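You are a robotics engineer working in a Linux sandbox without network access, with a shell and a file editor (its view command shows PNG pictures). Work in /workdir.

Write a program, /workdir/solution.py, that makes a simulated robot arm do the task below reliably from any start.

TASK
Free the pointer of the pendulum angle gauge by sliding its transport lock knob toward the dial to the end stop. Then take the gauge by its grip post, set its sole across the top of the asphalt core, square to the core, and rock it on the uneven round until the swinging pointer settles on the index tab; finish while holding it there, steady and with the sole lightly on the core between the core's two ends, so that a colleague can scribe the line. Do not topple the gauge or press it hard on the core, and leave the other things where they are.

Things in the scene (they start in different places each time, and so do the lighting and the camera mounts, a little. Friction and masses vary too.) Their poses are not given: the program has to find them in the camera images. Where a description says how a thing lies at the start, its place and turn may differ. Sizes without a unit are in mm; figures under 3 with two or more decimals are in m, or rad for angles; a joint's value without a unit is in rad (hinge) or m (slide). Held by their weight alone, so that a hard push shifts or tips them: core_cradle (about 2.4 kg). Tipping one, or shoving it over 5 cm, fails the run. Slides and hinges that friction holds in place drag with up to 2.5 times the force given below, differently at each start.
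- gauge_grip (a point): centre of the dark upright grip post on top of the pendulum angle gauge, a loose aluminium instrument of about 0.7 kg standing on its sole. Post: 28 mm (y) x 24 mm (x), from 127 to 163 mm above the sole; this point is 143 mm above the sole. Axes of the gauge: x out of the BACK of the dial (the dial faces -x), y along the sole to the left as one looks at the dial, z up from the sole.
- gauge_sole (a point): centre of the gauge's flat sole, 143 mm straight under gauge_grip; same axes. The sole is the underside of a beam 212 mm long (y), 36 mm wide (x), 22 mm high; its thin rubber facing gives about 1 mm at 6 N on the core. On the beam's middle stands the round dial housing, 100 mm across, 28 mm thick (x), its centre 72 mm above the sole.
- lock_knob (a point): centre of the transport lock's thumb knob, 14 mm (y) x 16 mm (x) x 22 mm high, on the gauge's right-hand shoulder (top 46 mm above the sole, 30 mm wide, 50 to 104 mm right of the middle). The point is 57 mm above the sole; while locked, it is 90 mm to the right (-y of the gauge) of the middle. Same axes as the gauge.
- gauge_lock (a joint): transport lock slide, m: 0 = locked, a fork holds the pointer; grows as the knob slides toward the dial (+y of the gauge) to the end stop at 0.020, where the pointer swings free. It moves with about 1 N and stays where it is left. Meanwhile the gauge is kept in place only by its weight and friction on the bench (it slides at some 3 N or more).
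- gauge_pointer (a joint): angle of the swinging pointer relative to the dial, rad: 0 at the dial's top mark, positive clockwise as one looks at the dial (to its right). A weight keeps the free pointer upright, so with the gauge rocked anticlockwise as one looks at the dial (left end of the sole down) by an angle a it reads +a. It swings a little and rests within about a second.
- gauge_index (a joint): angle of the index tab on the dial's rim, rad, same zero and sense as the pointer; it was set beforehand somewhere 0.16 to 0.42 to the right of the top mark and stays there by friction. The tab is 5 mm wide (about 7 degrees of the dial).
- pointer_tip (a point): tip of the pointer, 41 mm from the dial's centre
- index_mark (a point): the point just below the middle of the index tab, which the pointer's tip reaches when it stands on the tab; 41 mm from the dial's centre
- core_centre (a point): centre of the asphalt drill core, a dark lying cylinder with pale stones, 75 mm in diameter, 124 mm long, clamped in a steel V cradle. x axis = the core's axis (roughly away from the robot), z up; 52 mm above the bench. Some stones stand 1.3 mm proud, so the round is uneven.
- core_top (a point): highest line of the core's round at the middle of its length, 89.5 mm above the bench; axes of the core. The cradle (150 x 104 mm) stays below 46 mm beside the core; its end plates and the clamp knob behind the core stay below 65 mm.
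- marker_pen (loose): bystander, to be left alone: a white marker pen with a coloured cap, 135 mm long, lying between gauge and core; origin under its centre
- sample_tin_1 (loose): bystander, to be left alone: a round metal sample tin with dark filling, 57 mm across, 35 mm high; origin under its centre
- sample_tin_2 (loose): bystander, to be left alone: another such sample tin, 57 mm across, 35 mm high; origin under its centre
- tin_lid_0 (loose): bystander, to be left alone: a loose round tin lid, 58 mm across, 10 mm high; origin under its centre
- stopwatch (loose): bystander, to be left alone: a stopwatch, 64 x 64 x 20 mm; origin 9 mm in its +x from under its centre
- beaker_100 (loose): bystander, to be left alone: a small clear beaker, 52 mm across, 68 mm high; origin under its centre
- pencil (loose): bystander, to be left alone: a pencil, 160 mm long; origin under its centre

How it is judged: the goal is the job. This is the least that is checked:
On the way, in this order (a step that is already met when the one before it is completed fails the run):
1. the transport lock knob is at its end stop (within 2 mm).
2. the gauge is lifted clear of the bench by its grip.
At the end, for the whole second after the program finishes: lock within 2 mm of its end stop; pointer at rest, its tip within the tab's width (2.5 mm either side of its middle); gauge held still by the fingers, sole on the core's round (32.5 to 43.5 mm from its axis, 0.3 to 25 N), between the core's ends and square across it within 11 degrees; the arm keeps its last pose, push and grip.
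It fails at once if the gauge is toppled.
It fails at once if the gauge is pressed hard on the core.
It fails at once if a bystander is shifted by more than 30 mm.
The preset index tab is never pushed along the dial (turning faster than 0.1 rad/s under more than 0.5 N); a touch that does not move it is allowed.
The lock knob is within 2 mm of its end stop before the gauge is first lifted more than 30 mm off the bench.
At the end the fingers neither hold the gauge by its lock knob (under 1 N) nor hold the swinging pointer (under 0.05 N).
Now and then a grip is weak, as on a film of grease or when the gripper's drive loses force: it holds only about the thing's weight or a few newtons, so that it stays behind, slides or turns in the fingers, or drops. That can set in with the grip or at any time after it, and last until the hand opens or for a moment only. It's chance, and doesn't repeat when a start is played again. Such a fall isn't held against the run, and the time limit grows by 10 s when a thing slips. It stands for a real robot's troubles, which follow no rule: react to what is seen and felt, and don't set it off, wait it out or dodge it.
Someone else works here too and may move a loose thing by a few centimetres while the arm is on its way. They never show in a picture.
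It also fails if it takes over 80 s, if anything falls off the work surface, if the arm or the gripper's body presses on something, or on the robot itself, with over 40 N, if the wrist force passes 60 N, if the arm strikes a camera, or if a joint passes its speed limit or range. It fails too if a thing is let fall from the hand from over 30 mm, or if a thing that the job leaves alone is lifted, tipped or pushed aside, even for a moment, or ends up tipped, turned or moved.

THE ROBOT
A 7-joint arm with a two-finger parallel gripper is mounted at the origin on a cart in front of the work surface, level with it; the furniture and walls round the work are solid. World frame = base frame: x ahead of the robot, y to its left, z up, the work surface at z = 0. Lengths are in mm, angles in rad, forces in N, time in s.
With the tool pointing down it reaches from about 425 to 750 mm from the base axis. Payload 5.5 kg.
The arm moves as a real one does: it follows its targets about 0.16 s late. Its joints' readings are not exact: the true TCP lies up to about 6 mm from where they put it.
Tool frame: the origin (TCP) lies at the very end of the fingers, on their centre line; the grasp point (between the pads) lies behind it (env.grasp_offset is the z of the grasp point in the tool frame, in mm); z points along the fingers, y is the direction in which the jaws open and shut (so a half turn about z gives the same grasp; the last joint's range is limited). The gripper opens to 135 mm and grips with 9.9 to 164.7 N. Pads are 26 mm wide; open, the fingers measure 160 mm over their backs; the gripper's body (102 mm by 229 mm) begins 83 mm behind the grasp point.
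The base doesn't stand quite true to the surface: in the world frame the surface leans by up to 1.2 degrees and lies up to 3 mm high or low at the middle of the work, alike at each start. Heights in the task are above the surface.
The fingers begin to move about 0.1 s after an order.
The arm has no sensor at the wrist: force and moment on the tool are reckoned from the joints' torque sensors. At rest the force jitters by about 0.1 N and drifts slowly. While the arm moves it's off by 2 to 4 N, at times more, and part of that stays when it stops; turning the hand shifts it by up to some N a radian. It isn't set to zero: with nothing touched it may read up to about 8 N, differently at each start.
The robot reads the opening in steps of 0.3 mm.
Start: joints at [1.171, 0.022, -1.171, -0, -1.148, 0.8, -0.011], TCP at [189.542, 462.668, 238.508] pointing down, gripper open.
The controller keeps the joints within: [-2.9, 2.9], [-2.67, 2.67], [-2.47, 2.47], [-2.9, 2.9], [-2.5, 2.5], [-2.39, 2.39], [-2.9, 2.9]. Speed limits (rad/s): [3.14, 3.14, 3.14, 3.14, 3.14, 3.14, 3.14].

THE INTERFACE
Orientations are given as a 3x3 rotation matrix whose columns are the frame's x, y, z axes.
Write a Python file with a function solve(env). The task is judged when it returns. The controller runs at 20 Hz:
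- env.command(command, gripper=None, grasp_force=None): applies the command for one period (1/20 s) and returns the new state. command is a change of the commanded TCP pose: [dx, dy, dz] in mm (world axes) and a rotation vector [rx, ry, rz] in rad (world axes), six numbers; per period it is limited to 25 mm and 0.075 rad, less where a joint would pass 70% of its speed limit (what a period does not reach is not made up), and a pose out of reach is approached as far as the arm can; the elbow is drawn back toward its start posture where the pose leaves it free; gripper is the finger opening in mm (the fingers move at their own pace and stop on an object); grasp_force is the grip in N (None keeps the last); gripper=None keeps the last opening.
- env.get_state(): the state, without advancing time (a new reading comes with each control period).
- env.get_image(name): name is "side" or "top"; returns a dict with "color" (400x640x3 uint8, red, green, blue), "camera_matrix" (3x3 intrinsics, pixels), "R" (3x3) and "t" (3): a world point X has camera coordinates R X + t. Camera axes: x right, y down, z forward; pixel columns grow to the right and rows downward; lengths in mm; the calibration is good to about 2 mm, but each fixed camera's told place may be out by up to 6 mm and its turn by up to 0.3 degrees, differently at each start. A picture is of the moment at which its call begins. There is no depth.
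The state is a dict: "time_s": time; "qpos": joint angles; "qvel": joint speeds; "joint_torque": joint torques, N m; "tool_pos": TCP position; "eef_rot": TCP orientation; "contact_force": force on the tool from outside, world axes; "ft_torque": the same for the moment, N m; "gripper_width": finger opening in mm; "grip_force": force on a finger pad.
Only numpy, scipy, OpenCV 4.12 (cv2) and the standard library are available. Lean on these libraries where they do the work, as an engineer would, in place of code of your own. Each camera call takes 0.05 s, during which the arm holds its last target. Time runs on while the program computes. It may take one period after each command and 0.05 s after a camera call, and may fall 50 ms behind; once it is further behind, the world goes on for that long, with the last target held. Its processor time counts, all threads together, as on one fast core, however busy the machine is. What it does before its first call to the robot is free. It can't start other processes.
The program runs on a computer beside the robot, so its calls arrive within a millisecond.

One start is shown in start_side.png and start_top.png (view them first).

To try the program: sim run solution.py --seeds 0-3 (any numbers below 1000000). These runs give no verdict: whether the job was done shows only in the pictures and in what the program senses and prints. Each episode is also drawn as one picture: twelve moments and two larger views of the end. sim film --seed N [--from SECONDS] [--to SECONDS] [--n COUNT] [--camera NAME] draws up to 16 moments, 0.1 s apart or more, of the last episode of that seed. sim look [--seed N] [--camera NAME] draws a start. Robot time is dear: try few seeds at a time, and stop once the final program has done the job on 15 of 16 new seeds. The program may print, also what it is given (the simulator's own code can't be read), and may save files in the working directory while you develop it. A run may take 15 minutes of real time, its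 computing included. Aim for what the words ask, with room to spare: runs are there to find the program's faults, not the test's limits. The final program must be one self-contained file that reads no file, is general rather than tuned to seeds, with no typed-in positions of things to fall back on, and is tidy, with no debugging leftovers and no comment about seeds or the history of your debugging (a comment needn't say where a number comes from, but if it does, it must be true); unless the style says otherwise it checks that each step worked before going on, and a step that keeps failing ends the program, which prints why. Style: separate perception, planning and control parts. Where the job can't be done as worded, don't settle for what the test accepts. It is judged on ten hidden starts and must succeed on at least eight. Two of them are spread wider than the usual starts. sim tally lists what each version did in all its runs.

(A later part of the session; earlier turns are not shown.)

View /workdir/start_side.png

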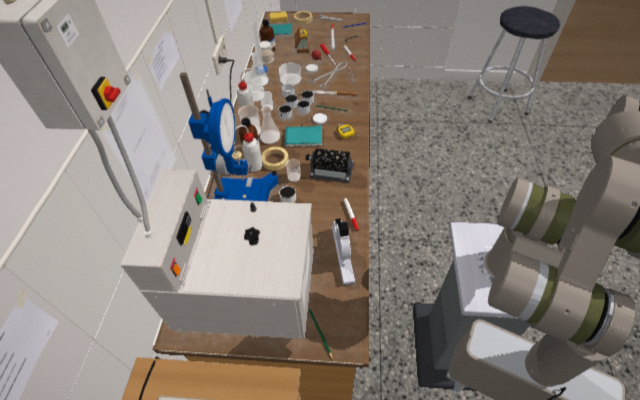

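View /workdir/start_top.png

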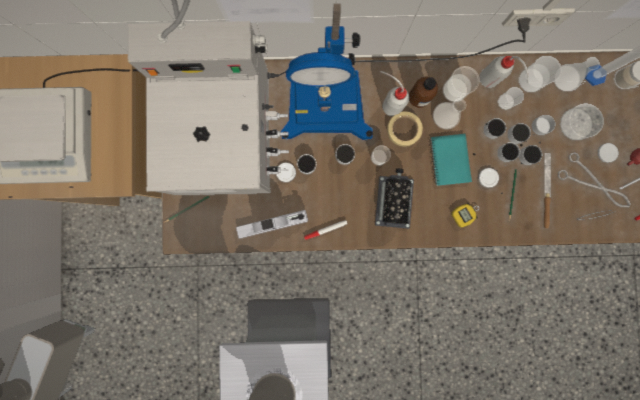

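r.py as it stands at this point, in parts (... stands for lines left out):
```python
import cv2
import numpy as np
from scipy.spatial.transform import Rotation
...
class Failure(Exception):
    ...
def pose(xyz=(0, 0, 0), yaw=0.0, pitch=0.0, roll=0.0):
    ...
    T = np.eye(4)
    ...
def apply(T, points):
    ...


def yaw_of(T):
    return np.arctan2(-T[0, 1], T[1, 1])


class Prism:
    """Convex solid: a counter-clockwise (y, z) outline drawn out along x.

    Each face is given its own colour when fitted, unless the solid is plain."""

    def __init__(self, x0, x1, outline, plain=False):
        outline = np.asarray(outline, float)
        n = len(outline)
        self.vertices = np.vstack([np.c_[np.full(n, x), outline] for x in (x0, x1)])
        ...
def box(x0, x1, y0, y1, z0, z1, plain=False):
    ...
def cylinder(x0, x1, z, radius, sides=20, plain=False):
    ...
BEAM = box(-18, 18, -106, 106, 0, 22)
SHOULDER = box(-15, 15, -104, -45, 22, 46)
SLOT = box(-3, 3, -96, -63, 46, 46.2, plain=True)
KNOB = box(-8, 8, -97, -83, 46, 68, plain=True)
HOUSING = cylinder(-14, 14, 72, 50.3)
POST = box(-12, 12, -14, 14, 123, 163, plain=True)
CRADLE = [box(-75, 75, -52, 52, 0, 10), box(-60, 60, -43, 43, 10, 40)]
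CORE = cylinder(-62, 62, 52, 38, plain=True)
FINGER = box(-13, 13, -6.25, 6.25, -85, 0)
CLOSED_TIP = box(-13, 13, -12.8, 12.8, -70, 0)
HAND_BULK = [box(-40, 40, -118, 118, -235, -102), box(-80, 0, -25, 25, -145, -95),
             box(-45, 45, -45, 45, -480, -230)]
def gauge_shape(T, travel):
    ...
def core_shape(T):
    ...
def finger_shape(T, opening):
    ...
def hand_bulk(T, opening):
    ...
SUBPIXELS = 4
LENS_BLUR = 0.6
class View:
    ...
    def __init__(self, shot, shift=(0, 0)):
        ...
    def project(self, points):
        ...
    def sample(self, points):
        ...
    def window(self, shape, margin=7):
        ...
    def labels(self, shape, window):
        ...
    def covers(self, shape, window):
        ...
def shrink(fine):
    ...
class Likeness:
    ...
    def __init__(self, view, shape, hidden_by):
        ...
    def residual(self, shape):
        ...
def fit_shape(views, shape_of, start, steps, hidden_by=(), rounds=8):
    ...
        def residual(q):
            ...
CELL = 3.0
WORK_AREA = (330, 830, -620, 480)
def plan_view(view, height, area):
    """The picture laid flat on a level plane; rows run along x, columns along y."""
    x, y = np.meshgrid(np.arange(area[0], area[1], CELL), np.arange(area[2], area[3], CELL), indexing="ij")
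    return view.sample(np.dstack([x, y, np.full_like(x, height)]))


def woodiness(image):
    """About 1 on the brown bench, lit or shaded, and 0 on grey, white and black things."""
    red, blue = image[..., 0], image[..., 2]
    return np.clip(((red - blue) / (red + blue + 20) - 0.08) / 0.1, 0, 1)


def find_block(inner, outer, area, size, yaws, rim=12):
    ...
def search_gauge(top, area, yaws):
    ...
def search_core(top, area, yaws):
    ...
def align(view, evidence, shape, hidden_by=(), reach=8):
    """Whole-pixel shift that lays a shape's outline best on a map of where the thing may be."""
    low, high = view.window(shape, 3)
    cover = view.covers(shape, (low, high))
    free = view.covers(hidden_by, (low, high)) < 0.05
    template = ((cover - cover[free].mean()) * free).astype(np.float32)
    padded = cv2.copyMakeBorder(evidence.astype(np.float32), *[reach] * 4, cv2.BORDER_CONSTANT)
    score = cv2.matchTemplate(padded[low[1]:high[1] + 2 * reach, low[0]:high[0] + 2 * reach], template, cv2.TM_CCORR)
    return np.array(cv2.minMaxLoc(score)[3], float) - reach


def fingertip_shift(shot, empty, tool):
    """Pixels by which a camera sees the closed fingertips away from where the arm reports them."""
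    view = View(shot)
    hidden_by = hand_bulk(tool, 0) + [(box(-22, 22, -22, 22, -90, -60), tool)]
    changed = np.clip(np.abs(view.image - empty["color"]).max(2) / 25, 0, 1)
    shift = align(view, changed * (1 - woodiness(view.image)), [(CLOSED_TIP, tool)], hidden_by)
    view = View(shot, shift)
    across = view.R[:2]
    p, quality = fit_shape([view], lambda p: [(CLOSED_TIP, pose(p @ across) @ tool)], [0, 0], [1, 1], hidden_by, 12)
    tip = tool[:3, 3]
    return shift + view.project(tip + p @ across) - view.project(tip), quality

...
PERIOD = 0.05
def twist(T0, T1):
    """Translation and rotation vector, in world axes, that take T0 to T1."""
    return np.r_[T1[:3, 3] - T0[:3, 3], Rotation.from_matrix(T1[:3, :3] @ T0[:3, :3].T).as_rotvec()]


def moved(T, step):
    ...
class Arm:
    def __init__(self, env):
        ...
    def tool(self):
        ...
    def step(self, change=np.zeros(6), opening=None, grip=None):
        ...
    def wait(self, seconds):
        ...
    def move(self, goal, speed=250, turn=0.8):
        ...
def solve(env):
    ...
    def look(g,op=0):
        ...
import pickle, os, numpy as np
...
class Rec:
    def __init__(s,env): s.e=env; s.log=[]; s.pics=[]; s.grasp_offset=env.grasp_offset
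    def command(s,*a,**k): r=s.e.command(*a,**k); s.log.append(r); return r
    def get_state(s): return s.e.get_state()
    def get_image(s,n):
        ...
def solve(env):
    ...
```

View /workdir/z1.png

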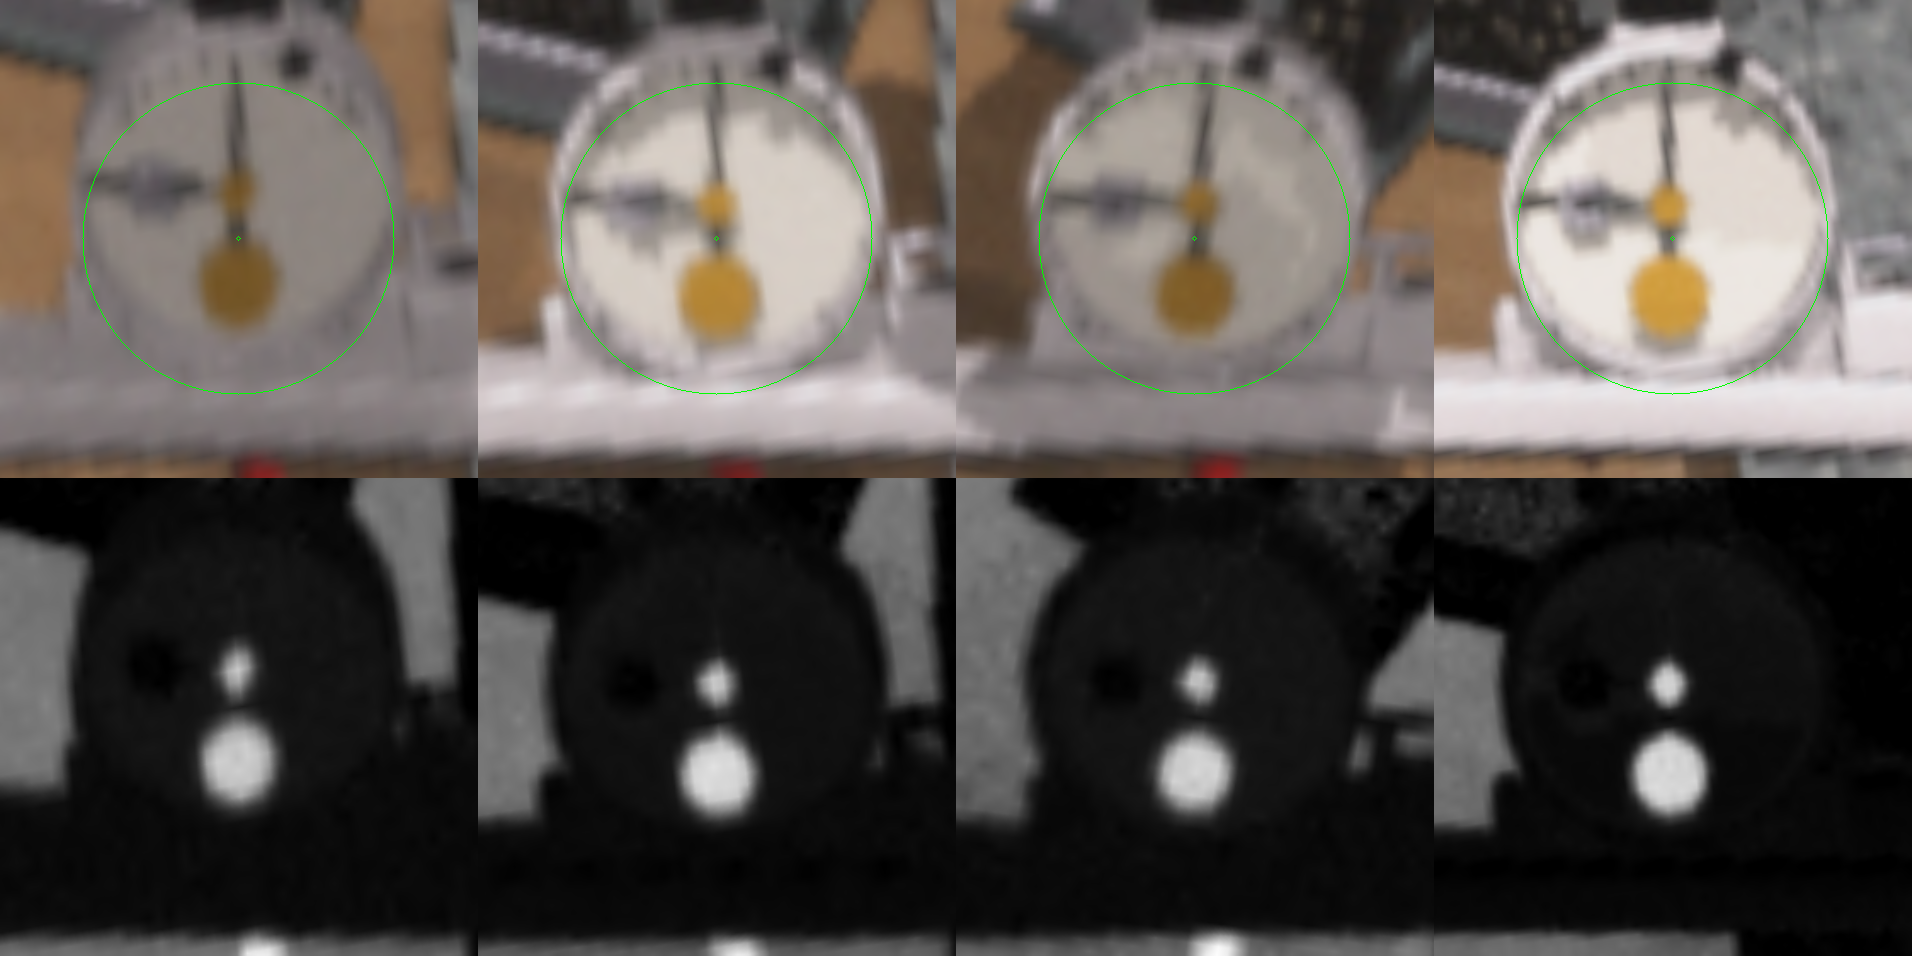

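```bash
cd /workdir; cat > solution.py <<'E'
"""Unlock a pendulum angle gauge, read its index tab, and hold it on an asphalt core at that angle.

Neither camera sees the dial where the gauge stands or where it ends up, so the arm shows it to
the side camera on the way. Lengths are in mm, angles in rad, forces in N; poses are 4x4 matrices.
"""
import cv2
import numpy as np
from scipy import ndimage
from scipy.spatial.transform import Rotation

cv2.setNumThreads(1)


class Failure(Exception):
    """A step cannot be completed."""


class Slipped(Exception):
    """The gauge has moved in the fingers or left them."""


# ================================================================== geometry

def pose(xyz=(0, 0, 0), yaw=0.0, pitch=0.0, roll=0.0):
    """Transform that turns about z, then the new y, then the new x."""
    T = np.eye(4)
    T[:3, :3] = Rotation.from_euler("ZYX", [yaw, pitch, roll]).as_matrix()
    T[:3, 3] = xyz
    return T


def apply(T, points):
    return np.asarray(points, float) @ T[:3, :3].T + T[:3, 3]


def yaw_of(T):
    return np.arctan2(-T[0, 1], T[1, 1])


def twist(T0, T1):
    """Translation and rotation vector, in world axes, that take T0 to T1."""
    return np.r_[T1[:3, 3] - T0[:3, 3], Rotation.from_matrix(T1[:3, :3] @ T0[:3, :3].T).as_rotvec()]


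def moved(T, change):
    out = T.copy()
    out[:3, 3] += change[:3]
    out[:3, :3] = Rotation.from_rotvec(change[3:]).as_matrix() @ T[:3, :3]
    return out


def raised(T, height):
    return pose((0, 0, height)) @ T


def gap(T0, T1, arm=100):
    """Distance between two poses, with turns counted at the end of a lever arm."""
    change = twist(T0, T1)
    return np.linalg.norm(np.r_[change[:3], arm * change[3:]])


class Prism:
    """Convex solid: a counter-clockwise (y, z) outline drawn out along x.

    Each face gets its own colour when fitted to a picture, unless the solid is plain."""

    def __init__(self, x0, x1, outline, plain=False):
        outline = np.asarray(outline, float)
        n = len(outline)
        self.vertices = np.vstack([np.c_[np.full(n, x), outline] for x in (x0, x1)])
        self.faces = [np.arange(n), np.arange(n, 2 * n)]
        self.faces += [np.array([i, (i + 1) % n, n + (i + 1) % n, n + i]) for i in range(n)]
        edge = np.roll(outline, -1, 0) - outline
        self.normals = np.vstack([[-1, 0, 0], [1, 0, 0], np.c_[np.zeros(n), edge[:, 1], -edge[:, 0]]])
        self.anchors = self.vertices[[face[0] for face in self.faces]]
        self.plain = plain


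def box(x0, x1, y0, y1, z0, z1, plain=False):
    return Prism(x0, x1, [(y0, z0), (y1, z0), (y1, z1), (y0, z1)], plain)


def cylinder(x0, x1, z, radius, plain=False):
    a = np.linspace(0, 2 * np.pi, 20, endpoint=False)
    return Prism(x0, x1, np.c_[radius * np.cos(a), z + radius * np.sin(a)], plain)


LOCK_TRAVEL = 20.0
DIAL_HEIGHT = 72.0
CORE_HEIGHT = 52.0
CORE_RADIUS = 38.0
POST_WIDTH = 28.0

BEAM = box(-18, 18, -106, 106, 0, 22)
SHOULDER = box(-15, 15, -104, -45, 22, 46)
SLOT = box(-3, 3, -96, -60, 46, 46.2, plain=True)
KNOB = box(-8, 8, -97, -83, 46, 68, plain=True)
HOUSING = cylinder(-14, 14, DIAL_HEIGHT, 50.3)
NECK = box(-12, 12, -16, 16, 119, 127)
POST = box(-12, 12, -14, 14, 127, 163, plain=True)
CRADLE = [box(-75, 75, -52, 52, 0, 10), box(-60, 60, -43, 43, 10, 40)]
CORE = cylinder(-62, 62, CORE_HEIGHT, CORE_RADIUS, plain=True)
CLOSED_TIP = box(-13, 13, -12.8, 12.8, -70, 0)
HAND_BULK = [box(-40, 40, -118, 118, -235, -102), box(-80, 0, -22, 22, -145, -95), box(-45, 45, -45, 45, -480, -230)]


# A shape is a list of (solid, pose), later solids covering earlier ones.

def gauge_shape(T, travel):
    return [(BEAM, T), (SHOULDER, T), (SLOT, T), (KNOB, T @ pose((0, travel, 0))),
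            (HOUSING, T), (NECK, T), (POST, T)]


def core_shape(T):
    return [(part, T) for part in CRADLE + [CORE]]


def hand_shape(tool, opening, tips=True):
    """A generous outline of the hand, for masking what it hides."""
    half = opening / 2
    carriers = box(-35, 35, -half - 48, half + 48, -105, -80)
    finger_end = 1 if tips else -60
    fingers = [box(-14, 14, y, y + 15, -85, finger_end) for y in (half - 1, -half - 14)]
    return [(part, tool) for part in HAND_BULK + [carriers] + fingers]


# ================================================================ perception

SUBPIXELS = 4
LENS_BLUR = 0.6
PLAN_CELL = 3.0
WORK_AREA = (330, 830, -620, 480)
SEARCH_YAWS = np.radians(np.arange(-60, 61, 6))
GOOD_FIT = 0.5


class View:
    """One picture with its calibration; shift is a correction of the latter, in pixels."""

    def __init__(self, shot, shift=(0, 0)):
        self.image = shot["color"].astype(np.float32)
        self.K = np.array(shot["camera_matrix"], float)
        self.K[:2, 2] += shift
        self.R, self.t = np.asarray(shot["R"]), np.asarray(shot["t"])
        self.centre = -self.R.T @ self.t

    def project(self, points):
        p = (points @ self.R.T + self.t) @ self.K.T
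        return p[..., :2] / p[..., 2:]

    def sample(self, frame, x, y, z):
        """Colours at a 2-D array of points given in a frame."""
        uv = self.project(apply(frame, np.dstack(np.broadcast_arrays(x, y, z)))).astype(np.float32)
        return cv2.remap(self.image, uv, None, cv2.INTER_LINEAR, borderMode=cv2.BORDER_REPLICATE)

    def window(self, shape, margin=7):
        uv = np.vstack([self.project(apply(T, solid.vertices)) for solid, T in shape])
        size = np.array(self.image.shape[1::-1])
        low = np.clip(np.floor(uv.min(0)) - margin, 0, size - 2)
        return low.astype(int), np.clip(np.ceil(uv.max(0)) + margin, low + 2, size).astype(int)

    def labels(self, shape, window):
        """Supersampled picture of a shape's face numbers (0 = background), and their count."""
        low, high = window
        canvas = np.zeros((high - low)[::-1] * SUBPIXELS, np.uint8)
        first = 1
        for solid, T in shape:
            uv = (self.project(apply(T, solid.vertices)) - low + 0.5) * SUBPIXELS - 0.5
            uv = np.round(uv * 16).astype(np.int32)
            eye = (self.centre - T[:3, 3]) @ T[:3, :3]
            for i in np.flatnonzero(((eye - solid.anchors) * solid.normals).sum(1) > 0):
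                cv2.fillConvexPoly(canvas, uv[solid.faces[i]], first + (0 if solid.plain else int(i)), shift=4)
            first += 1 if solid.plain else len(solid.faces)
        return canvas, first

    def covers(self, shape, window):
        return shrink((self.labels(shape, window)[0] > 0).astype(np.float32))


def shrink(fine):
    coarse = cv2.resize(fine, None, fx=1 / SUBPIXELS, fy=1 / SUBPIXELS, interpolation=cv2.INTER_AREA)
    return cv2.GaussianBlur(coarse, (5, 5), LENS_BLUR)


class Likeness:
    """Compares a drawn shape with a picture, from which it takes face colours and background."""

    def __init__(self, view, shape, hidden_by):
        self.view, self.window = view, view.window(shape)
        low, high = self.window
        self.seen = view.image[low[1]:high[1], low[0]:high[0]]
        h, w = self.seen.shape[:2]
        labels, count = view.labels(shape, self.window)
        pixel = (np.arange(h * SUBPIXELS) // SUBPIXELS * w)[:, None] + np.arange(w * SUBPIXELS) // SUBPIXELS
        share = np.bincount((pixel * count + labels).ravel(), minlength=h * w * count)
        share = cv2.GaussianBlur(share.reshape(h, w, count).astype(np.float32) / SUBPIXELS ** 2, (5, 5), LENS_BLUR)
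        cover = 1 - share[..., 0]
        free = view.covers(hidden_by, self.window) < 0.05
        outside = ((cover < 0.02) & free).astype(np.float32)
        self.background = (cv2.GaussianBlur(self.seen * outside[..., None], (0, 0), 2.0)
                           / (cv2.GaussianBlur(outside, (0, 0), 2.0)[..., None] + 1e-9))
        self.used = (cv2.dilate(cover, np.ones((3, 3))) > 0.02) & free
        A = share[self.used][:, 1:]
        b = (self.seen - share[..., :1] * self.background)[self.used]
        mean = A.T @ self.seen[self.used] / (A.sum(0)[:, None] + 1e-6)
        colours = np.linalg.solve(A.T @ A + 0.5 * np.eye(count - 1), A.T @ b + 0.5 * mean)
        self.palette = np.zeros((256, 1, 4), np.float32)
        self.palette[0, 0, 3] = 1
        self.palette[1:count, 0, :3] = np.clip(colours, 0, 255)
        self.contrast = self.seen[self.used].var(0).sum() * self.used.sum() if self.used.any() else 0.0

    def residual(self, shape):
        labels = self.view.labels(shape, self.window)[0]
        drawn = shrink(cv2.LUT(cv2.merge([labels] * 4), self.palette))
        return (drawn[..., :3] + drawn[..., 3:] * self.background - self.seen)[self.used].ravel()


def residual_of(likenesses, shape):
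    return np.concatenate([likeness.residual(shape) for likeness in likenesses])


def fit_quality(views, shape, hidden_by):
    """Share of the pictures' contrast that a shape explains."""
    likenesses = [Likeness(view, shape, hidden_by) for view in views]
    r = residual_of(likenesses, shape)
    return 1 - (r @ r + 1) / (sum(likeness.contrast for likeness in likenesses) + 1)


def fit_shape(views, shape_of, starts, steps, hidden_by=()):
    """Robust Gauss-Newton fit of shape_of(parameters), from the likeliest start, and its quality.

    steps are the parameters' difference steps, each worth about a millimetre; 0 holds one fixed."""
    p = np.array(max(starts, key=lambda q: fit_quality(views, shape_of(q), hidden_by)), float)
    nudges = np.diag(steps)[np.array(steps) > 0]
    for _ in range(12):
        likenesses = [Likeness(view, shape_of(p), hidden_by) for view in views]
        r = residual_of(likenesses, shape_of(p))
        J = np.stack([residual_of(likenesses, shape_of(p + d)) - residual_of(likenesses, shape_of(p - d))
                      for d in nudges], 1) / 2
        weighted = J.T / (1 + (r / 35) ** 2)
        move = np.clip(-1.4 * np.linalg.solve(weighted @ J + 200 * np.eye(len(nudges)), weighted @ r), -4, 4)
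        p += move @ nudges
        if np.abs(move).max() < 0.15:
            break
    return p, fit_quality(views, shape_of(p), hidden_by)


def woodiness(image):
    """About 1 on the brown bench, lit or shaded, and 0 on grey, white and black things."""
    red, blue = image[..., 0], image[..., 2]
    return np.clip(((red - blue) / (red + blue + 20) - 0.08) / 0.1, 0, 1)


def align(view, evidence, shape, hidden_by=(), reach=9):
    """Whole-pixel shift that lays a shape's outline best on a map of where the thing may be."""
    low, high = view.window(shape, 3)
    cover = view.covers(shape, (low, high))
    free = view.covers(hidden_by, (low, high)) < 0.05
    template = ((cover - cover[free].mean()) * free).astype(np.float32)
    padded = cv2.copyMakeBorder(evidence.astype(np.float32), *[reach] * 4, cv2.BORDER_CONSTANT)
    patch = padded[low[1]:high[1] + 2 * reach, low[0]:high[0] + 2 * reach]
    return np.array(cv2.minMaxLoc(cv2.matchTemplate(patch, template, cv2.TM_CCORR))[3], float) - reach


def plan_view(view, height, area, frame=np.eye(4)):
    """The picture laid flat on a level plane; rows run along x, columns along y."""
    x, y = np.mgrid[area[0]:area[1]:PLAN_CELL, area[2]:area[3]:PLAN_CELL]
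    return view.sample(frame, x, y, height)


def bench_colour(view):
    plan = plan_view(view, 0, WORK_AREA)
    return np.median(plan[woodiness(plan) > 0.9], axis=0)


def find_block(inner, outer, area, size, rim=12):
    """x, y and yaw of the rectangle that is best filled by one plan map and framed by another."""
    reach = int((np.hypot(*size) / 2 + rim) / PLAN_CELL) + 1
    x, y = np.mgrid[-reach:reach + 1, -reach:reach + 1] * PLAN_CELL
    found = []
    for yaw in SEARCH_YAWS:
        c, s = np.cos(yaw), np.sin(yaw)
        out = np.maximum(np.abs(c * x + s * y) - size[0] / 2, np.abs(c * y - s * x) - size[1] / 2)
        fill, frame = (out < 0).astype(np.float32), ((out > 2) & (out < rim)).astype(np.float32)
        score = (cv2.filter2D(inner, -1, fill / fill.sum(), borderType=cv2.BORDER_CONSTANT)
                 * cv2.filter2D(outer, -1, frame / frame.sum(), borderType=cv2.BORDER_CONSTANT))
        _, best, _, (column, row) = cv2.minMaxLoc(score)
        found.append((best, area[0] + row * PLAN_CELL, area[2] + column * PLAN_CELL, yaw))
    return max(found)[1:]


def area_round(T, reach=190):
    if T is None:
        return WORK_AREA
    return T[0, 3] - reach, T[0, 3] + reach, T[1, 3] - reach, T[1, 3] + reach


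def find_gauge(top, level, last=None, hidden_by=()):
    """Pose of the standing gauge, a bright bar on the brown bench, and its knob's travel."""
    area = area_round(last)
    plan = plan_view(top, level + 25, area)
    wood = woodiness(plan)
    bright = np.clip((plan[..., 2] / bench_colour(top)[2] - 1.2) / 0.8, 0, 1) * (1 - wood)
    places = [find_block(0.4 * (1 - wood) + 0.6 * bright, 0.5 * (wood + 1 - bright), area, (36, 212))]
    if last is not None:
        places.append((last[0, 3], last[1, 3], yaw_of(last)))

    def shape_of(p):
        return gauge_shape(pose((p[0], p[1], level), p[2]), p[3])

    starts = [moved_along(place, shift) + (travel,) for place in places
              for shift in (-5, 0, 5) for travel in (0, LOCK_TRAVEL)]
    p, _ = fit_shape([top], shape_of, starts, [1, 1, 0.012, 0], hidden_by)
    starts = [(*p[:3], travel) for travel in np.linspace(0, LOCK_TRAVEL, 5)]
    p, quality = fit_shape([top], shape_of, starts, [1, 1, 0.012, 1], hidden_by)
    print('   gauge', p, quality)
    if quality < GOOD_FIT:
        raise Failure("no standing gauge is to be seen")
    return pose((p[0], p[1], level), p[2]), p[3]


def moved_along(place, shift):
    x, y, yaw = place
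    return x - shift * np.sin(yaw), y + shift * np.cos(yaw), yaw


def find_core(top, level, last=None, hidden_by=()):
    """Pose of the core's cradle, a dark grey block on the brown bench."""
    area = area_round(last)
    plan = plan_view(top, level + 20, area)
    wood = woodiness(plan)
    dark = np.clip((1 - plan.max(2) / bench_colour(top)[0]) / 0.3, 0, 1)
    place = find_block((1 - wood) * (0.3 + 0.7 * dark), wood, area, (150, 104))
    p, quality = fit_shape([top], lambda p: core_shape(pose((p[0], p[1], level), p[2])),
                           [place], [1, 1, 0.015], hidden_by)
    print('   core', p, quality)
    if quality < 0.35:
        raise Failure("the core is not to be seen")
    return pose((p[0], p[1], level), p[2])


def bench_level(top, side, gauge, travel, hidden_by):
    """Height of the bench under the gauge, from both cameras."""
    def shape_of(p):
        return gauge_shape(pose(p[:3], p[3]), travel)

    ray = gauge[:3, 3] - top.centre
    starts = [(*(gauge[:3, 3] + ray * dz / ray[2]), yaw_of(gauge)) for dz in range(-12, 13, 3)]
    p, quality = fit_shape([top, side], shape_of, starts, [1, 1, 1.5, 0.012], hidden_by)
    print('   level', p, quality)
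    return p[2], quality


def fingertip_shift(shot, empty, tool):
    """Pixels by which a camera sees the closed fingertips away from where the arm reports them."""
    view = View(shot)
    hidden_by = hand_shape(tool, 0, tips=False)
    changed = np.clip(np.abs(view.image - empty["color"]).max(2) / 25, 0, 1)
    shift = align(view, changed * (1 - woodiness(view.image)), [(CLOSED_TIP, tool)], hidden_by)
    view = View(shot, shift)
    across, tip = view.R[:2], tool[:3, 3]
    p, quality = fit_shape([view], lambda p: [(CLOSED_TIP, pose(p @ across) @ tool)], [(0, 0)], [1, 1], hidden_by)
    print('   tip', shift + view.project(tip + p @ across) - view.project(tip), quality)
    return shift + view.project(tip + p @ across) - view.project(tip), quality


def slip_pose(forward, up, pitch):
    """Displacement of the gauge that flat jaws allow: in their plane and about the grip."""
    return pose((forward, 0, up + 145), pitch=pitch) @ pose((0, 0, -145))


def find_slip(views, expected, hidden_by):
    """Arguments of slip_pose that take the held gauge from where it should be to where it is."""
    starts = [(0, 0, 0), (0, -6, 0), (0, -12, 0), (0, -20, 0)] + [(0, 0, a) for a in (-0.2, -0.1, 0.1, 0.2)]
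    p, quality = fit_shape(views, lambda p: gauge_shape(expected @ slip_pose(*p), LOCK_TRAVEL),
                           starts, [1, 1.5, 0.01], hidden_by)
    print('   slip', p * [1, 1, 57], quality)
    return p


def clutter_beside(top, core):
    """Points, in the cradle's frame, of the bulky things that stand to the left of it."""
    area = (-130, 130, 57, 190)
    other = (woodiness(plan_view(top, 15, area, core)) < 0.7).astype(np.uint8)
    bulky = cv2.morphologyEx(other, cv2.MORPH_OPEN, cv2.getStructuringElement(cv2.MORPH_ELLIPSE, (9, 9)))
    return np.argwhere(bulky) * PLAN_CELL + (area[0], area[2])


POINTER_PLANE = -7.0
TAB_PLANE = -16.0
DIAL_CELL = 0.5


def centre_of_peak(angles, profile, share=0.5):
    """Centroid of a profile's main peak."""
    above = profile - (np.median(profile) + share * (profile.max() - np.median(profile)))
    runs, _ = ndimage.label(above > 0)
    peak = runs == runs[profile.argmax()]
    return np.average(angles[peak], weights=above[peak] + 1e-9)


def read_dial(side, gauge):
    """Angles of the pointer and the index tab, or None if the dial is not to be made out."""
    z, y = np.mgrid[-75:55:DIAL_CELL, -30:30:DIAL_CELL]
    face = side.sample(gauge, POINTER_PLANE, y, z + DIAL_HEIGHT)
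    brass = (face[..., 1] - face[..., 2]) / (face[..., 1] + face[..., 2] + 10)
    spots, count = ndimage.label(brass > 0.24)
    found = [(mask.sum() * DIAL_CELL ** 2, np.average(np.c_[y[mask], z[mask]], 0, brass[mask] - 0.24))
             for mask in (spots == k + 1 for k in range(count))]
    pairs = [(hub, bob) for hub_area, hub in found for bob_area, bob in found
             if 25 < hub_area < 220 and 250 < bob_area < 700
             and hub[1] > bob[1] and 22 < np.linalg.norm(hub - bob) < 35]
    if not pairs:
        return None
    hub, bob = pairs[0]
    angles = np.arange(-0.15, 0.7, 0.005)

    def darkness(plane, radii):
        rays = side.sample(gauge, plane, hub[0] - np.outer(radii, np.sin(angles)),
                           hub[1] + DIAL_HEIGHT + np.outer(radii, np.cos(angles)))
        return -np.log(rays.mean(2) + 10)

    needle = centre_of_peak(angles, darkness(POINTER_PLANE, np.arange(16, 33)).mean(0))
    weight = np.arctan2(bob[0] - hub[0], hub[1] - bob[1])
    rim = darkness(TAB_PLANE, np.arange(44, 49, 0.5)).mean(0)
    tab = centre_of_peak(angles, rim)
    print('   dial', hub, np.linalg.norm(hub - bob), 'needle %.3f weight %.3f tab %.3f' % (needle, weight, tab), rim.max() - np.median(rim))
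    if abs(needle - weight) > 0.12 or rim.max() - np.median(rim) < 0.3 or not 0.1 < tab < 0.48:
        return None
    return (needle + weight) / 2, tab


class Cameras:
    """Both cameras, corrected so that they agree with the arm on where the fingertips are."""

    def __init__(self, env):
        self.env = env
        self.empty = {name: env.get_image(name) for name in ("top", "side")}
        self.shift = {name: np.zeros(2) for name in self.empty}

    def view(self, name):
        return View(self.env.get_image(name), self.shift[name])

    def calibrate(self, tool):
        """Returns the quality of the worse of the two fits."""
        qualities = []
        for name, empty in self.empty.items():
            self.shift[name], quality = fingertip_shift(self.env.get_image(name), empty, tool)
            qualities.append(quality)
        return min(qualities)


# ================================================================== planning

TOOL_DOWN = np.diag([-1.0, 1.0, -1.0, 1.0])
GRIP_OPENING = 64.0
GRIP_HEIGHT = 147.0
CARRY_HEIGHT = 112.0
KNOB_TOUCH = -97.0 - 12.5
STROKE_SLOPE = 0.28


def leaning_hand(lean):
    """Hand with its jaws along y, leaning back toward the robot. That keeps its wide body clear of
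    the grip post and of whatever stands behind the gauge, and lets the cameras see the fingertips."""
    return pose(pitch=-np.radians(lean)) @ TOOL_DOWN


def entry_pose(start, goal):
    """Halfway point of the swing about the base from the start to above the work."""
    bearing = (np.arctan2(start[1, 3], start[0, 3]) + np.arctan2(goal[1, 3], goal[0, 3])) / 2
    return pose(yaw=bearing) @ pose((480, 0, 280), -bearing / 2) @ leaning_hand(20)


def survey_pose(gauge, attempt=0):
    """Closed fingertips shown to both cameras, beside the gauge's knob end."""
    x, y, _ = apply(gauge, (0, -165 - 25 * attempt, 0))
    return pose((np.clip(x + 25, 500, 560) + 20 * attempt, y, 135)) @ leaning_hand(45)


def stroke_pose(gauge, travel):
    """Closed fingers against the knob when this has gone the given travel.

    The stroke slopes down, so that the fingers' friction presses the gauge on the bench: the knob
    drags nearly as hard as the gauge does, and the least lift makes the whole gauge slide instead."""
    height = 63.0 - STROKE_SLOPE * (travel - LOCK_TRAVEL / 2)
    return gauge @ pose((4, KNOB_TOUCH + travel, height), roll=np.radians(3)) @ leaning_hand(35)


def grip_pose(grasp_offset):
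    """The tool in the frame of the held gauge."""
    return pose((0, 0, GRIP_HEIGHT)) @ leaning_hand(30) @ pose((0, 0, -grasp_offset))


def reading_pose(camera, angle):
    """Gauge held over the front of the bench, rocked by an angle, its dial tipped up to a camera."""
    spot = np.array([505.0, -130.0, 130.0])
    away = spot - camera
    return pose(spot, np.arctan2(away[1], away[0]), np.radians(15), -angle)


def place_along_core(clutter):
    """Place on the core's axis, near its middle, where the sole's low end clears the clutter."""
    def merit(x):
        outside = np.maximum(np.abs(clutter - (x, 86)) - (18, 30), 0)
        return np.linalg.norm(outside, axis=1).min(initial=25) - 0.1 * abs(x)

    return max(range(-34, 35, 2), key=merit)


def rocking_pose(core, along, angle, final):
    """Gauge rolled on the core's round by an angle, so as to rest on its middle at the final one."""
    return (core @ pose((along, 0, CORE_HEIGHT), roll=-angle)
            @ pose((0, CORE_RADIUS * (final - angle), CORE_RADIUS)))


# =================================================================== control

PERIOD = 0.05
STILL = np.zeros(6)
BUMP_FORCE = 25.0
GRIP_FORCE = 60.0
REST_FORCE = 6.0


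def eased(seconds):
    """Progress from 0 to 1, one value per period, with a soft start and stop."""
    u = np.linspace(0, 1, int(seconds / PERIOD) + 2)[1:]
    return u * u * (3 - 2 * u)


class Arm:
    """Guarded straight moves of the tool; watches the grip while it holds the gauge."""

    def __init__(self, env):
        self.env = env
        self.state = env.get_state()
        self.target = self.tool
        self.holding = False

    @property
    def tool(self):
        T = np.eye(4)
        T[:3, :3], T[:3, 3] = self.state["eef_rot"], self.state["tool_pos"]
        return T

    @property
    def force(self):
        return np.asarray(self.state["contact_force"])

    @property
    def opening(self):
        return self.state["gripper_width"]

    @property
    def shape(self):
        return hand_shape(self.tool, self.opening)

    def step(self, goal=None, opening=None, grip=None):
        change = STILL if goal is None else twist(self.target, goal)
        self.state = self.env.command(change, opening, grip)
        self.target = moved(self.target, change)
        if self.holding and self.opening < POST_WIDTH - 5:
            raise Slipped("the gauge has left the fingers")

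    def wait(self, seconds):
        """Holds still and returns the mean force."""
        forces = []
        for _ in range(round(seconds / PERIOD)):
            self.step()
            forces.append(self.force)
        return np.mean(forces, 0)

    def move(self, goal, speed=280, turn=0.9, limit=BUMP_FORCE):
        """Returns False if the force changed by more than the limit, and the move was cut short."""
        start, rest = self.target, self.force
        change = twist(start, goal)
        seconds = 1.5 * max(np.linalg.norm(change[:3]) / speed, np.linalg.norm(change[3:]) / turn) + 0.2
        for share in eased(seconds):
            self.step(moved(start, change * share))
            if np.linalg.norm(self.force - rest) > limit:
                self.step(self.tool)
                return False
        return True

    def go(self, goal, speed=280, turn=0.9):
        if not self.move(goal, speed, turn):
            raise Failure("the hand met an obstacle")

    def settle(self, within=1.0):
        """Waits until the tool is at its target, making up for any motion the controller dropped."""
        goal = self.target
        for _ in range(3):
            for _ in range(24):
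                self.step()
                if gap(self.tool, goal) < within and np.abs(self.state["qvel"]).max() < 0.02:
                    return
            self.target = self.tool
            self.go(goal, 60, 0.3)
        raise Failure("the arm cannot reach a pose")

    def set_jaws(self, opening, grip=None):
        """Returns once the fingers have come to rest."""
        self.step(opening=opening, grip=grip)
        self.wait(0.2)
        for _ in range(40):
            before = self.opening
            self.wait(0.1)
            if abs(self.opening - before) < 0.2:
                return

    def touch_down(self, direction, reach, force):
        """Creeps along a direction until it is resisted; returns the free reading, or None."""
        start, readings = self.target, []
        for depth in np.arange(0, reach, 0.3):
            self.step(pose(direction * depth) @ start)
            readings.append(self.force)
            if len(readings) > 8:
                free = np.median(readings[max(len(readings) - 20, 3):-4], 0)
                if (free - np.mean(readings[-2:], 0)) @ direction > force:
                    self.step(pose(direction * (twist(start, self.tool)[:3] @ direction)) @ start)
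                    return free
        return None

    def press(self, path, free):
        """Follows (pose, direction) pairs, yielding along the direction to keep a light push."""
        depth = twist(path[0][0], self.target)[:3] @ path[0][1]
        for goal, direction in path:
            push = (free - self.force) @ direction
            if push > BUMP_FORCE:
                depth -= 1.0
            depth += np.clip(0.02 * (REST_FORCE - push), -0.5, 0.15)
            self.step(pose(direction * depth) @ goal)
        return depth


# =================================================================== the job

class Job:
    def __init__(self, env):
        self.arm = Arm(env)
        self.cameras = Cameras(env)
        self.grip = grip_pose(env.grasp_offset)
        self.held = self.grip
        self.level = 0.0
        self.gauge, self.travel = find_gauge(View(self.cameras.empty["top"]), self.level)
        self.core = None
        self.along = 0.0
        self.index = None

    def say(self, text):
        print("%5.1f s  %s" % (self.arm.state["time_s"], text))

    def look_at_gauge(self):
        """Finds the standing gauge afresh and returns how far it is from where it was."""
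        last = self.gauge
        self.gauge, self.travel = find_gauge(self.cameras.view("top"), self.level, last, self.arm.shape)
        return gap(last, self.gauge)

    def look_at_core(self):
        top = self.cameras.view("top")
        self.core = find_core(top, self.level, self.core, self.arm.shape)
        self.along = place_along_core(clutter_beside(top, self.core))

    def survey(self):
        """Ties the cameras to the hand and measures the bench's height."""
        arm = self.arm
        self.core = find_core(View(self.cameras.empty["top"]), self.level)
        above = raised(survey_pose(self.gauge), 105)
        arm.step(opening=0)
        arm.go(entry_pose(arm.tool, above), 400)
        arm.go(above, 400)
        self.look_at_gauge()
        for attempt in range(3):
            arm.go(survey_pose(self.gauge, attempt))
            arm.settle()
            if self.cameras.calibrate(arm.tool) < GOOD_FIT:
                continue
            self.look_at_gauge()
            level, quality = bench_level(self.cameras.view("top"), self.cameras.view("side"),
                                         self.gauge, self.travel, arm.shape)
            if quality > GOOD_FIT and abs(level) < 14:
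                self.level = level
                self.look_at_gauge()
                return
        raise Failure("the cameras cannot be calibrated on the fingertips")

    def approach(self, pose_for, clearance):
        """Comes down to pose_for(gauge), starting over whenever the gauge is seen to have moved."""
        arm = self.arm
        for _ in range(5):
            arm.go(raised(pose_for(self.gauge), clearance))
            arm.settle(2.0)
            if self.look_at_gauge() > 4:
                continue
            if arm.move(pose_for(self.gauge), 90, limit=9):
                arm.settle()
                if self.look_at_gauge() < 4:
                    return
            arm.go(raised(arm.target, clearance), 150)
        raise Failure("the hand cannot get down to the gauge")

    def unlock(self):
        arm = self.arm
        overshoot = 3.0
        for _ in range(4):
            standoff = min(self.travel, LOCK_TRAVEL - 4) - 7
            self.approach(lambda gauge: stroke_pose(gauge, standoff), 45)
            before = self.gauge
            stopped = not arm.move(stroke_pose(before, LOCK_TRAVEL + overshoot), 22, limit=11)
            arm.wait(0.3)
            reached = apply(np.linalg.inv(before), arm.tool[:3, 3])[1] - KNOB_TOUCH
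            back = arm.target @ np.linalg.inv(stroke_pose(before, 0)) @ stroke_pose(before, 0)
            arm.go(pose(-14 * before[:3, 1]) @ back, 80)
            arm.go(raised(arm.target, 45), 150)
            arm.wait(0.2)
            self.look_at_gauge()
            slid = apply(np.linalg.inv(before), self.gauge[:3, 3])[1]
            self.say("knob at %.1f mm; reached %.1f, the gauge gave way by %.1f mm %s" % (self.travel, reached, slid, stopped))
            if self.travel > LOCK_TRAVEL - 2 and (stopped or slid > 0.7):
                return
            if slid < 0.7:
                overshoot += 2
        raise Failure("the lock knob does not go to its end stop")

    def measure_slip(self):
        arm = self.arm
        views = [self.cameras.view("top"), self.cameras.view("side")]
        return find_slip(views, arm.tool @ np.linalg.inv(self.grip), arm.shape)

    def pick_up(self):
        arm = self.arm
        arm.go(raised(arm.target, max(self.level + 205 - arm.target[2, 3], 0)))
        arm.step(opening=GRIP_OPENING)
        self.approach(lambda gauge: gauge @ self.grip, 60)
        self.look_at_core()
        arm.set_jaws(0, GRIP_FORCE)
        if abs(arm.opening - POST_WIDTH) > 3:
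            raise Slipped("the fingers did not close on the post")
        arm.holding = True
        arm.go(raised(arm.target, 12), 60)
        arm.wait(0.2)
        self.measure_slip()
        arm.go(raised(self.gauge, CARRY_HEIGHT) @ self.grip, 200)

    def read_index(self):
        """Rocks the gauge in front of the side camera until the pointer stands on the tab."""
        arm = self.arm
        camera = View(self.cameras.empty["side"]).centre
        angle = 0.29
        arm.go(pose(reading_pose(camera, 0)[:3, 3]) @ self.grip)
        for _ in range(5):
            arm.go(reading_pose(camera, angle) @ self.grip)
            arm.settle(2.0)
            for _ in range(3):
                arm.wait(0.3)
                reading = read_dial(self.cameras.view("side"), arm.tool @ np.linalg.inv(self.grip))
            if reading is None:
                continue
            pointer, tab = reading
            self.say("rocked %.3f: pointer %.3f, tab %.3f" % (angle, pointer, tab))
            if abs(tab - angle) < 0.015:
                self.index = tab
                return
            angle = tab
        raise Failure("the pointer cannot be brought on the tab")

    def set_on_core(self):
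        arm = self.arm

        def on_core(angle):
            gauge = rocking_pose(self.core, self.along, angle, self.index)
            return gauge @ self.held, -gauge[:3, 2]

        level, down = on_core(0)
        arm.go(raised(level, 30))
        arm.settle(2.0)
        self.measure_slip()
        arm.go(raised(level, 11), 80)
        arm.wait(0.2)
        free = arm.touch_down(down, 30, 3.0)
        if free is None:
            raise Failure("the sole does not meet the core")
        print('   touch', arm.tool[2, 3] - level[2, 3], free, self.along)
        depth = arm.press([on_core(0)] * 6 + [on_core(self.index * share) for share in eased(4.0)], free)
        final, down = on_core(self.index)
        print('   depth', depth, (free - arm.force) @ down)
        arm.go(pose(down * (depth - 5)) @ final, 30)
        arm.wait(0.3)
        free = arm.touch_down(down, 15, 3.0)
        if free is None:
            raise Failure("the sole does not meet the core")
        depth = arm.press([(final, down)] * 30, free)
        arm.wait(0.5)
        print('   depth', depth, (free - arm.wait(1.0)) @ down, twist(final, arm.tool) * [1, 1, 1, 57, 57, 57])
        self.measure_slip()

    def run(self):
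        self.survey()
        self.unlock()
        self.pick_up()
        self.read_index()
        self.set_on_core()


def solve(env):
    try:
        Job(env).run()
    except (Failure, Slipped) as reason:
        print("Stopped:", reason)
E
cat solution.py dev.py > r.py; sim run r.py --seeds 4,0
```

```text
seed 4: ran (43.57 s, 0.77 s of it while the program computed)
  peaks (forces smoothed over 0.04 s; joint_speed as a share of its limit): {'wrist_N': 12.78, 'joint_speed': 0.58}
  printed:
       gauge [493.24  16.31  -0.19   0.43] 0.9379369309551875
       core [ 524.12 -359.22   -0.31] 0.6783231020706988
       gauge [493.32  16.37  -0.19   0.26] 0.9313549874717767
       tip [-0.19  3.21] 0.9240872386913945
       tip [0.64 0.52] 0.6816188229412234
       gauge [502.36  15.54  -0.19   0.13] 0.9387602373821815
       level [501.59  15.65  -3.12  -0.18] 0.8863466433069668
       gauge [502.22  15.88  -0.19   0.04] 0.9383743484098201
       gauge [502.2   15.86  -0.19  -0.61] 0.9365207973698779
       gauge [502.19  15.89  -0.19  -0.41] 0.9457641435773876
       gauge [502.57  16.92  -0.19  19.25] 0.9413858943639792
     13.1 s  knob at 19.3 mm; reached 23.3, the gauge gave way by 1.1 mm False
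       gauge [502.12  16.2   -0.19  23.52] 0.8659810738403626
       gauge [502.    15.86  -0.19  22.08] 0.876953050408934
       core [ 532.98 -360.5    -0.31] 0.6761445724108207
       slip [-2.53 -6.18 -0.3 ] 0.7655622370583419
       dial [-0.91  3.66] 27.1827190343611 needle 0.291 weight 0.276 tab 0.378 0.8321891
       dial [-0.63  3.33] 26.756002895251886 needle 0.307 weight 0.267 tab 0.380 0.84694576
       dial [-1.34  3.1 ] 27.094164002541817 needle 0.263 weight 0.295 tab 0.363 0.8625045
     24.4 s  rocked 0.290: pointer 0.279, tab 0.363
       dial [-0.86  3.03] 26.305871503757317 needle 0.345 weight 0.343 tab 0.377 0.9510486
       dial [-0.94  2.72] 26.473899079935105 needle 0.347 weight 0.354 tab 0.369 0.83006334
       dial [-0.99  3.21] 26.800212935624955 needle 0.351 weight 0.355 tab 0.378 0.92747617
     26.2 s  rocked 0.363: pointer 0.353, tab 0.378
       dial [-1.18  3.06] 26.668307243038228 needle 0.366 weight 0.365 tab 0.380 0.90854216
       dial [-0.92  3.46] 27.404772067476994 needle 0.384 weight 0.359 tab 0.382 0.92758226
       dial [-0.9   3.17] 26.706864301864144 needle 0.389 weight 0.366 tab 0.377 1.0084982
     27.8 s  rocked 0.378: pointer 0.378, tab 0.377
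       slip [-4.62 -0.01  0.53] 0.8618715928941323
       touch 4.2600018079543815 [ -5.2    4.7  -11.05] 0
       depth -0.7113057542844594 -0.05856829631679688
       depth -3.1706432984427284 1.8455259214174946 [ 0.1   0.98  3.67 -0.05 -0.01 -0.03]
       slip [-4.41  7.1   1.09] 0.8302127489209894
    data/run_1408.pkl
seed 0: ran (48.18 s, 2.03 s of it while the program computed)
  peaks (forces smoothed over 0.04 s; joint_speed as a share of its limit): {'wrist_N': 9.53, 'joint_speed': 0.69}
  printed:
       gauge [533.28  35.86  -0.32  -0.56] 0.8855395855839309
       core [ 542.14 -280.37    0.  ] 0.6730073023034178
       gauge [533.39  36.09  -0.32  -0.74] 0.8738463306381743
       tip [0.63 0.13] 0.9459221024062049
       tip [2.12 1.86] 0.8220954894560502
       gauge [533.73  37.79  -0.32  -0.49] 0.8780164405529567
       level [533.35  38.22  -3.15  -0.32] 0.8770327953646353
       gauge [533.83  38.44  -0.33  -1.25] 0.8854100493340156
       gauge [533.68  38.31  -0.32  -0.67] 0.8870432867937496
       gauge [533.72  38.5   -0.32  -0.97] 0.8904075585702194
       gauge [534.29  40.28  -0.32  18.71] 0.8719225382291895
     20.1 s  knob at 18.7 mm; reached 23.0, the gauge gave way by 1.9 mm False
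       gauge [533.94  41.31  -0.33  20.43] 0.8254228731384813
       gauge [533.1   40.49  -0.33  22.62] 0.8146447452045711
       core [ 542.54 -278.96   -0.  ] 0.6736271756906227
       slip [-6.14 -3.92 -3.01] 0.7989526467666237
       dial [0.94 2.49] 26.902422751995847 needle 0.291 weight 0.265 tab 0.299 1.1558499
       dial [0.73 2.98] 27.385931441775675 needle 0.269 weight 0.279 tab 0.302 1.069979
       dial [0.7  2.66] 27.194559531522845 needle 0.276 weight 0.278 tab 0.297 1.19765
     31.6 s  rocked 0.290: pointer 0.277, tab 0.297
       slip [ -2.79 -10.33   0.77] 0.8981733474612704
       touch 3.9953888187002633 [ 6.71 -3.66 -7.33] 0
       depth -3.214187330656614 6.998837437341651
       depth -2.9570258231920943 7.198356762233322 [ 0.02  0.75  3.09 -0.01 -0.03 -0.02]
       slip [-3.4  -2.9   0.35] 0.8293744047694965
    data/run_1409.pkl
seed 0 drawn, picture: /workdir/pics/film_21_0.png
seed 4 drawn, picture: /workdir/pics/film_21_4.png
2 run
```

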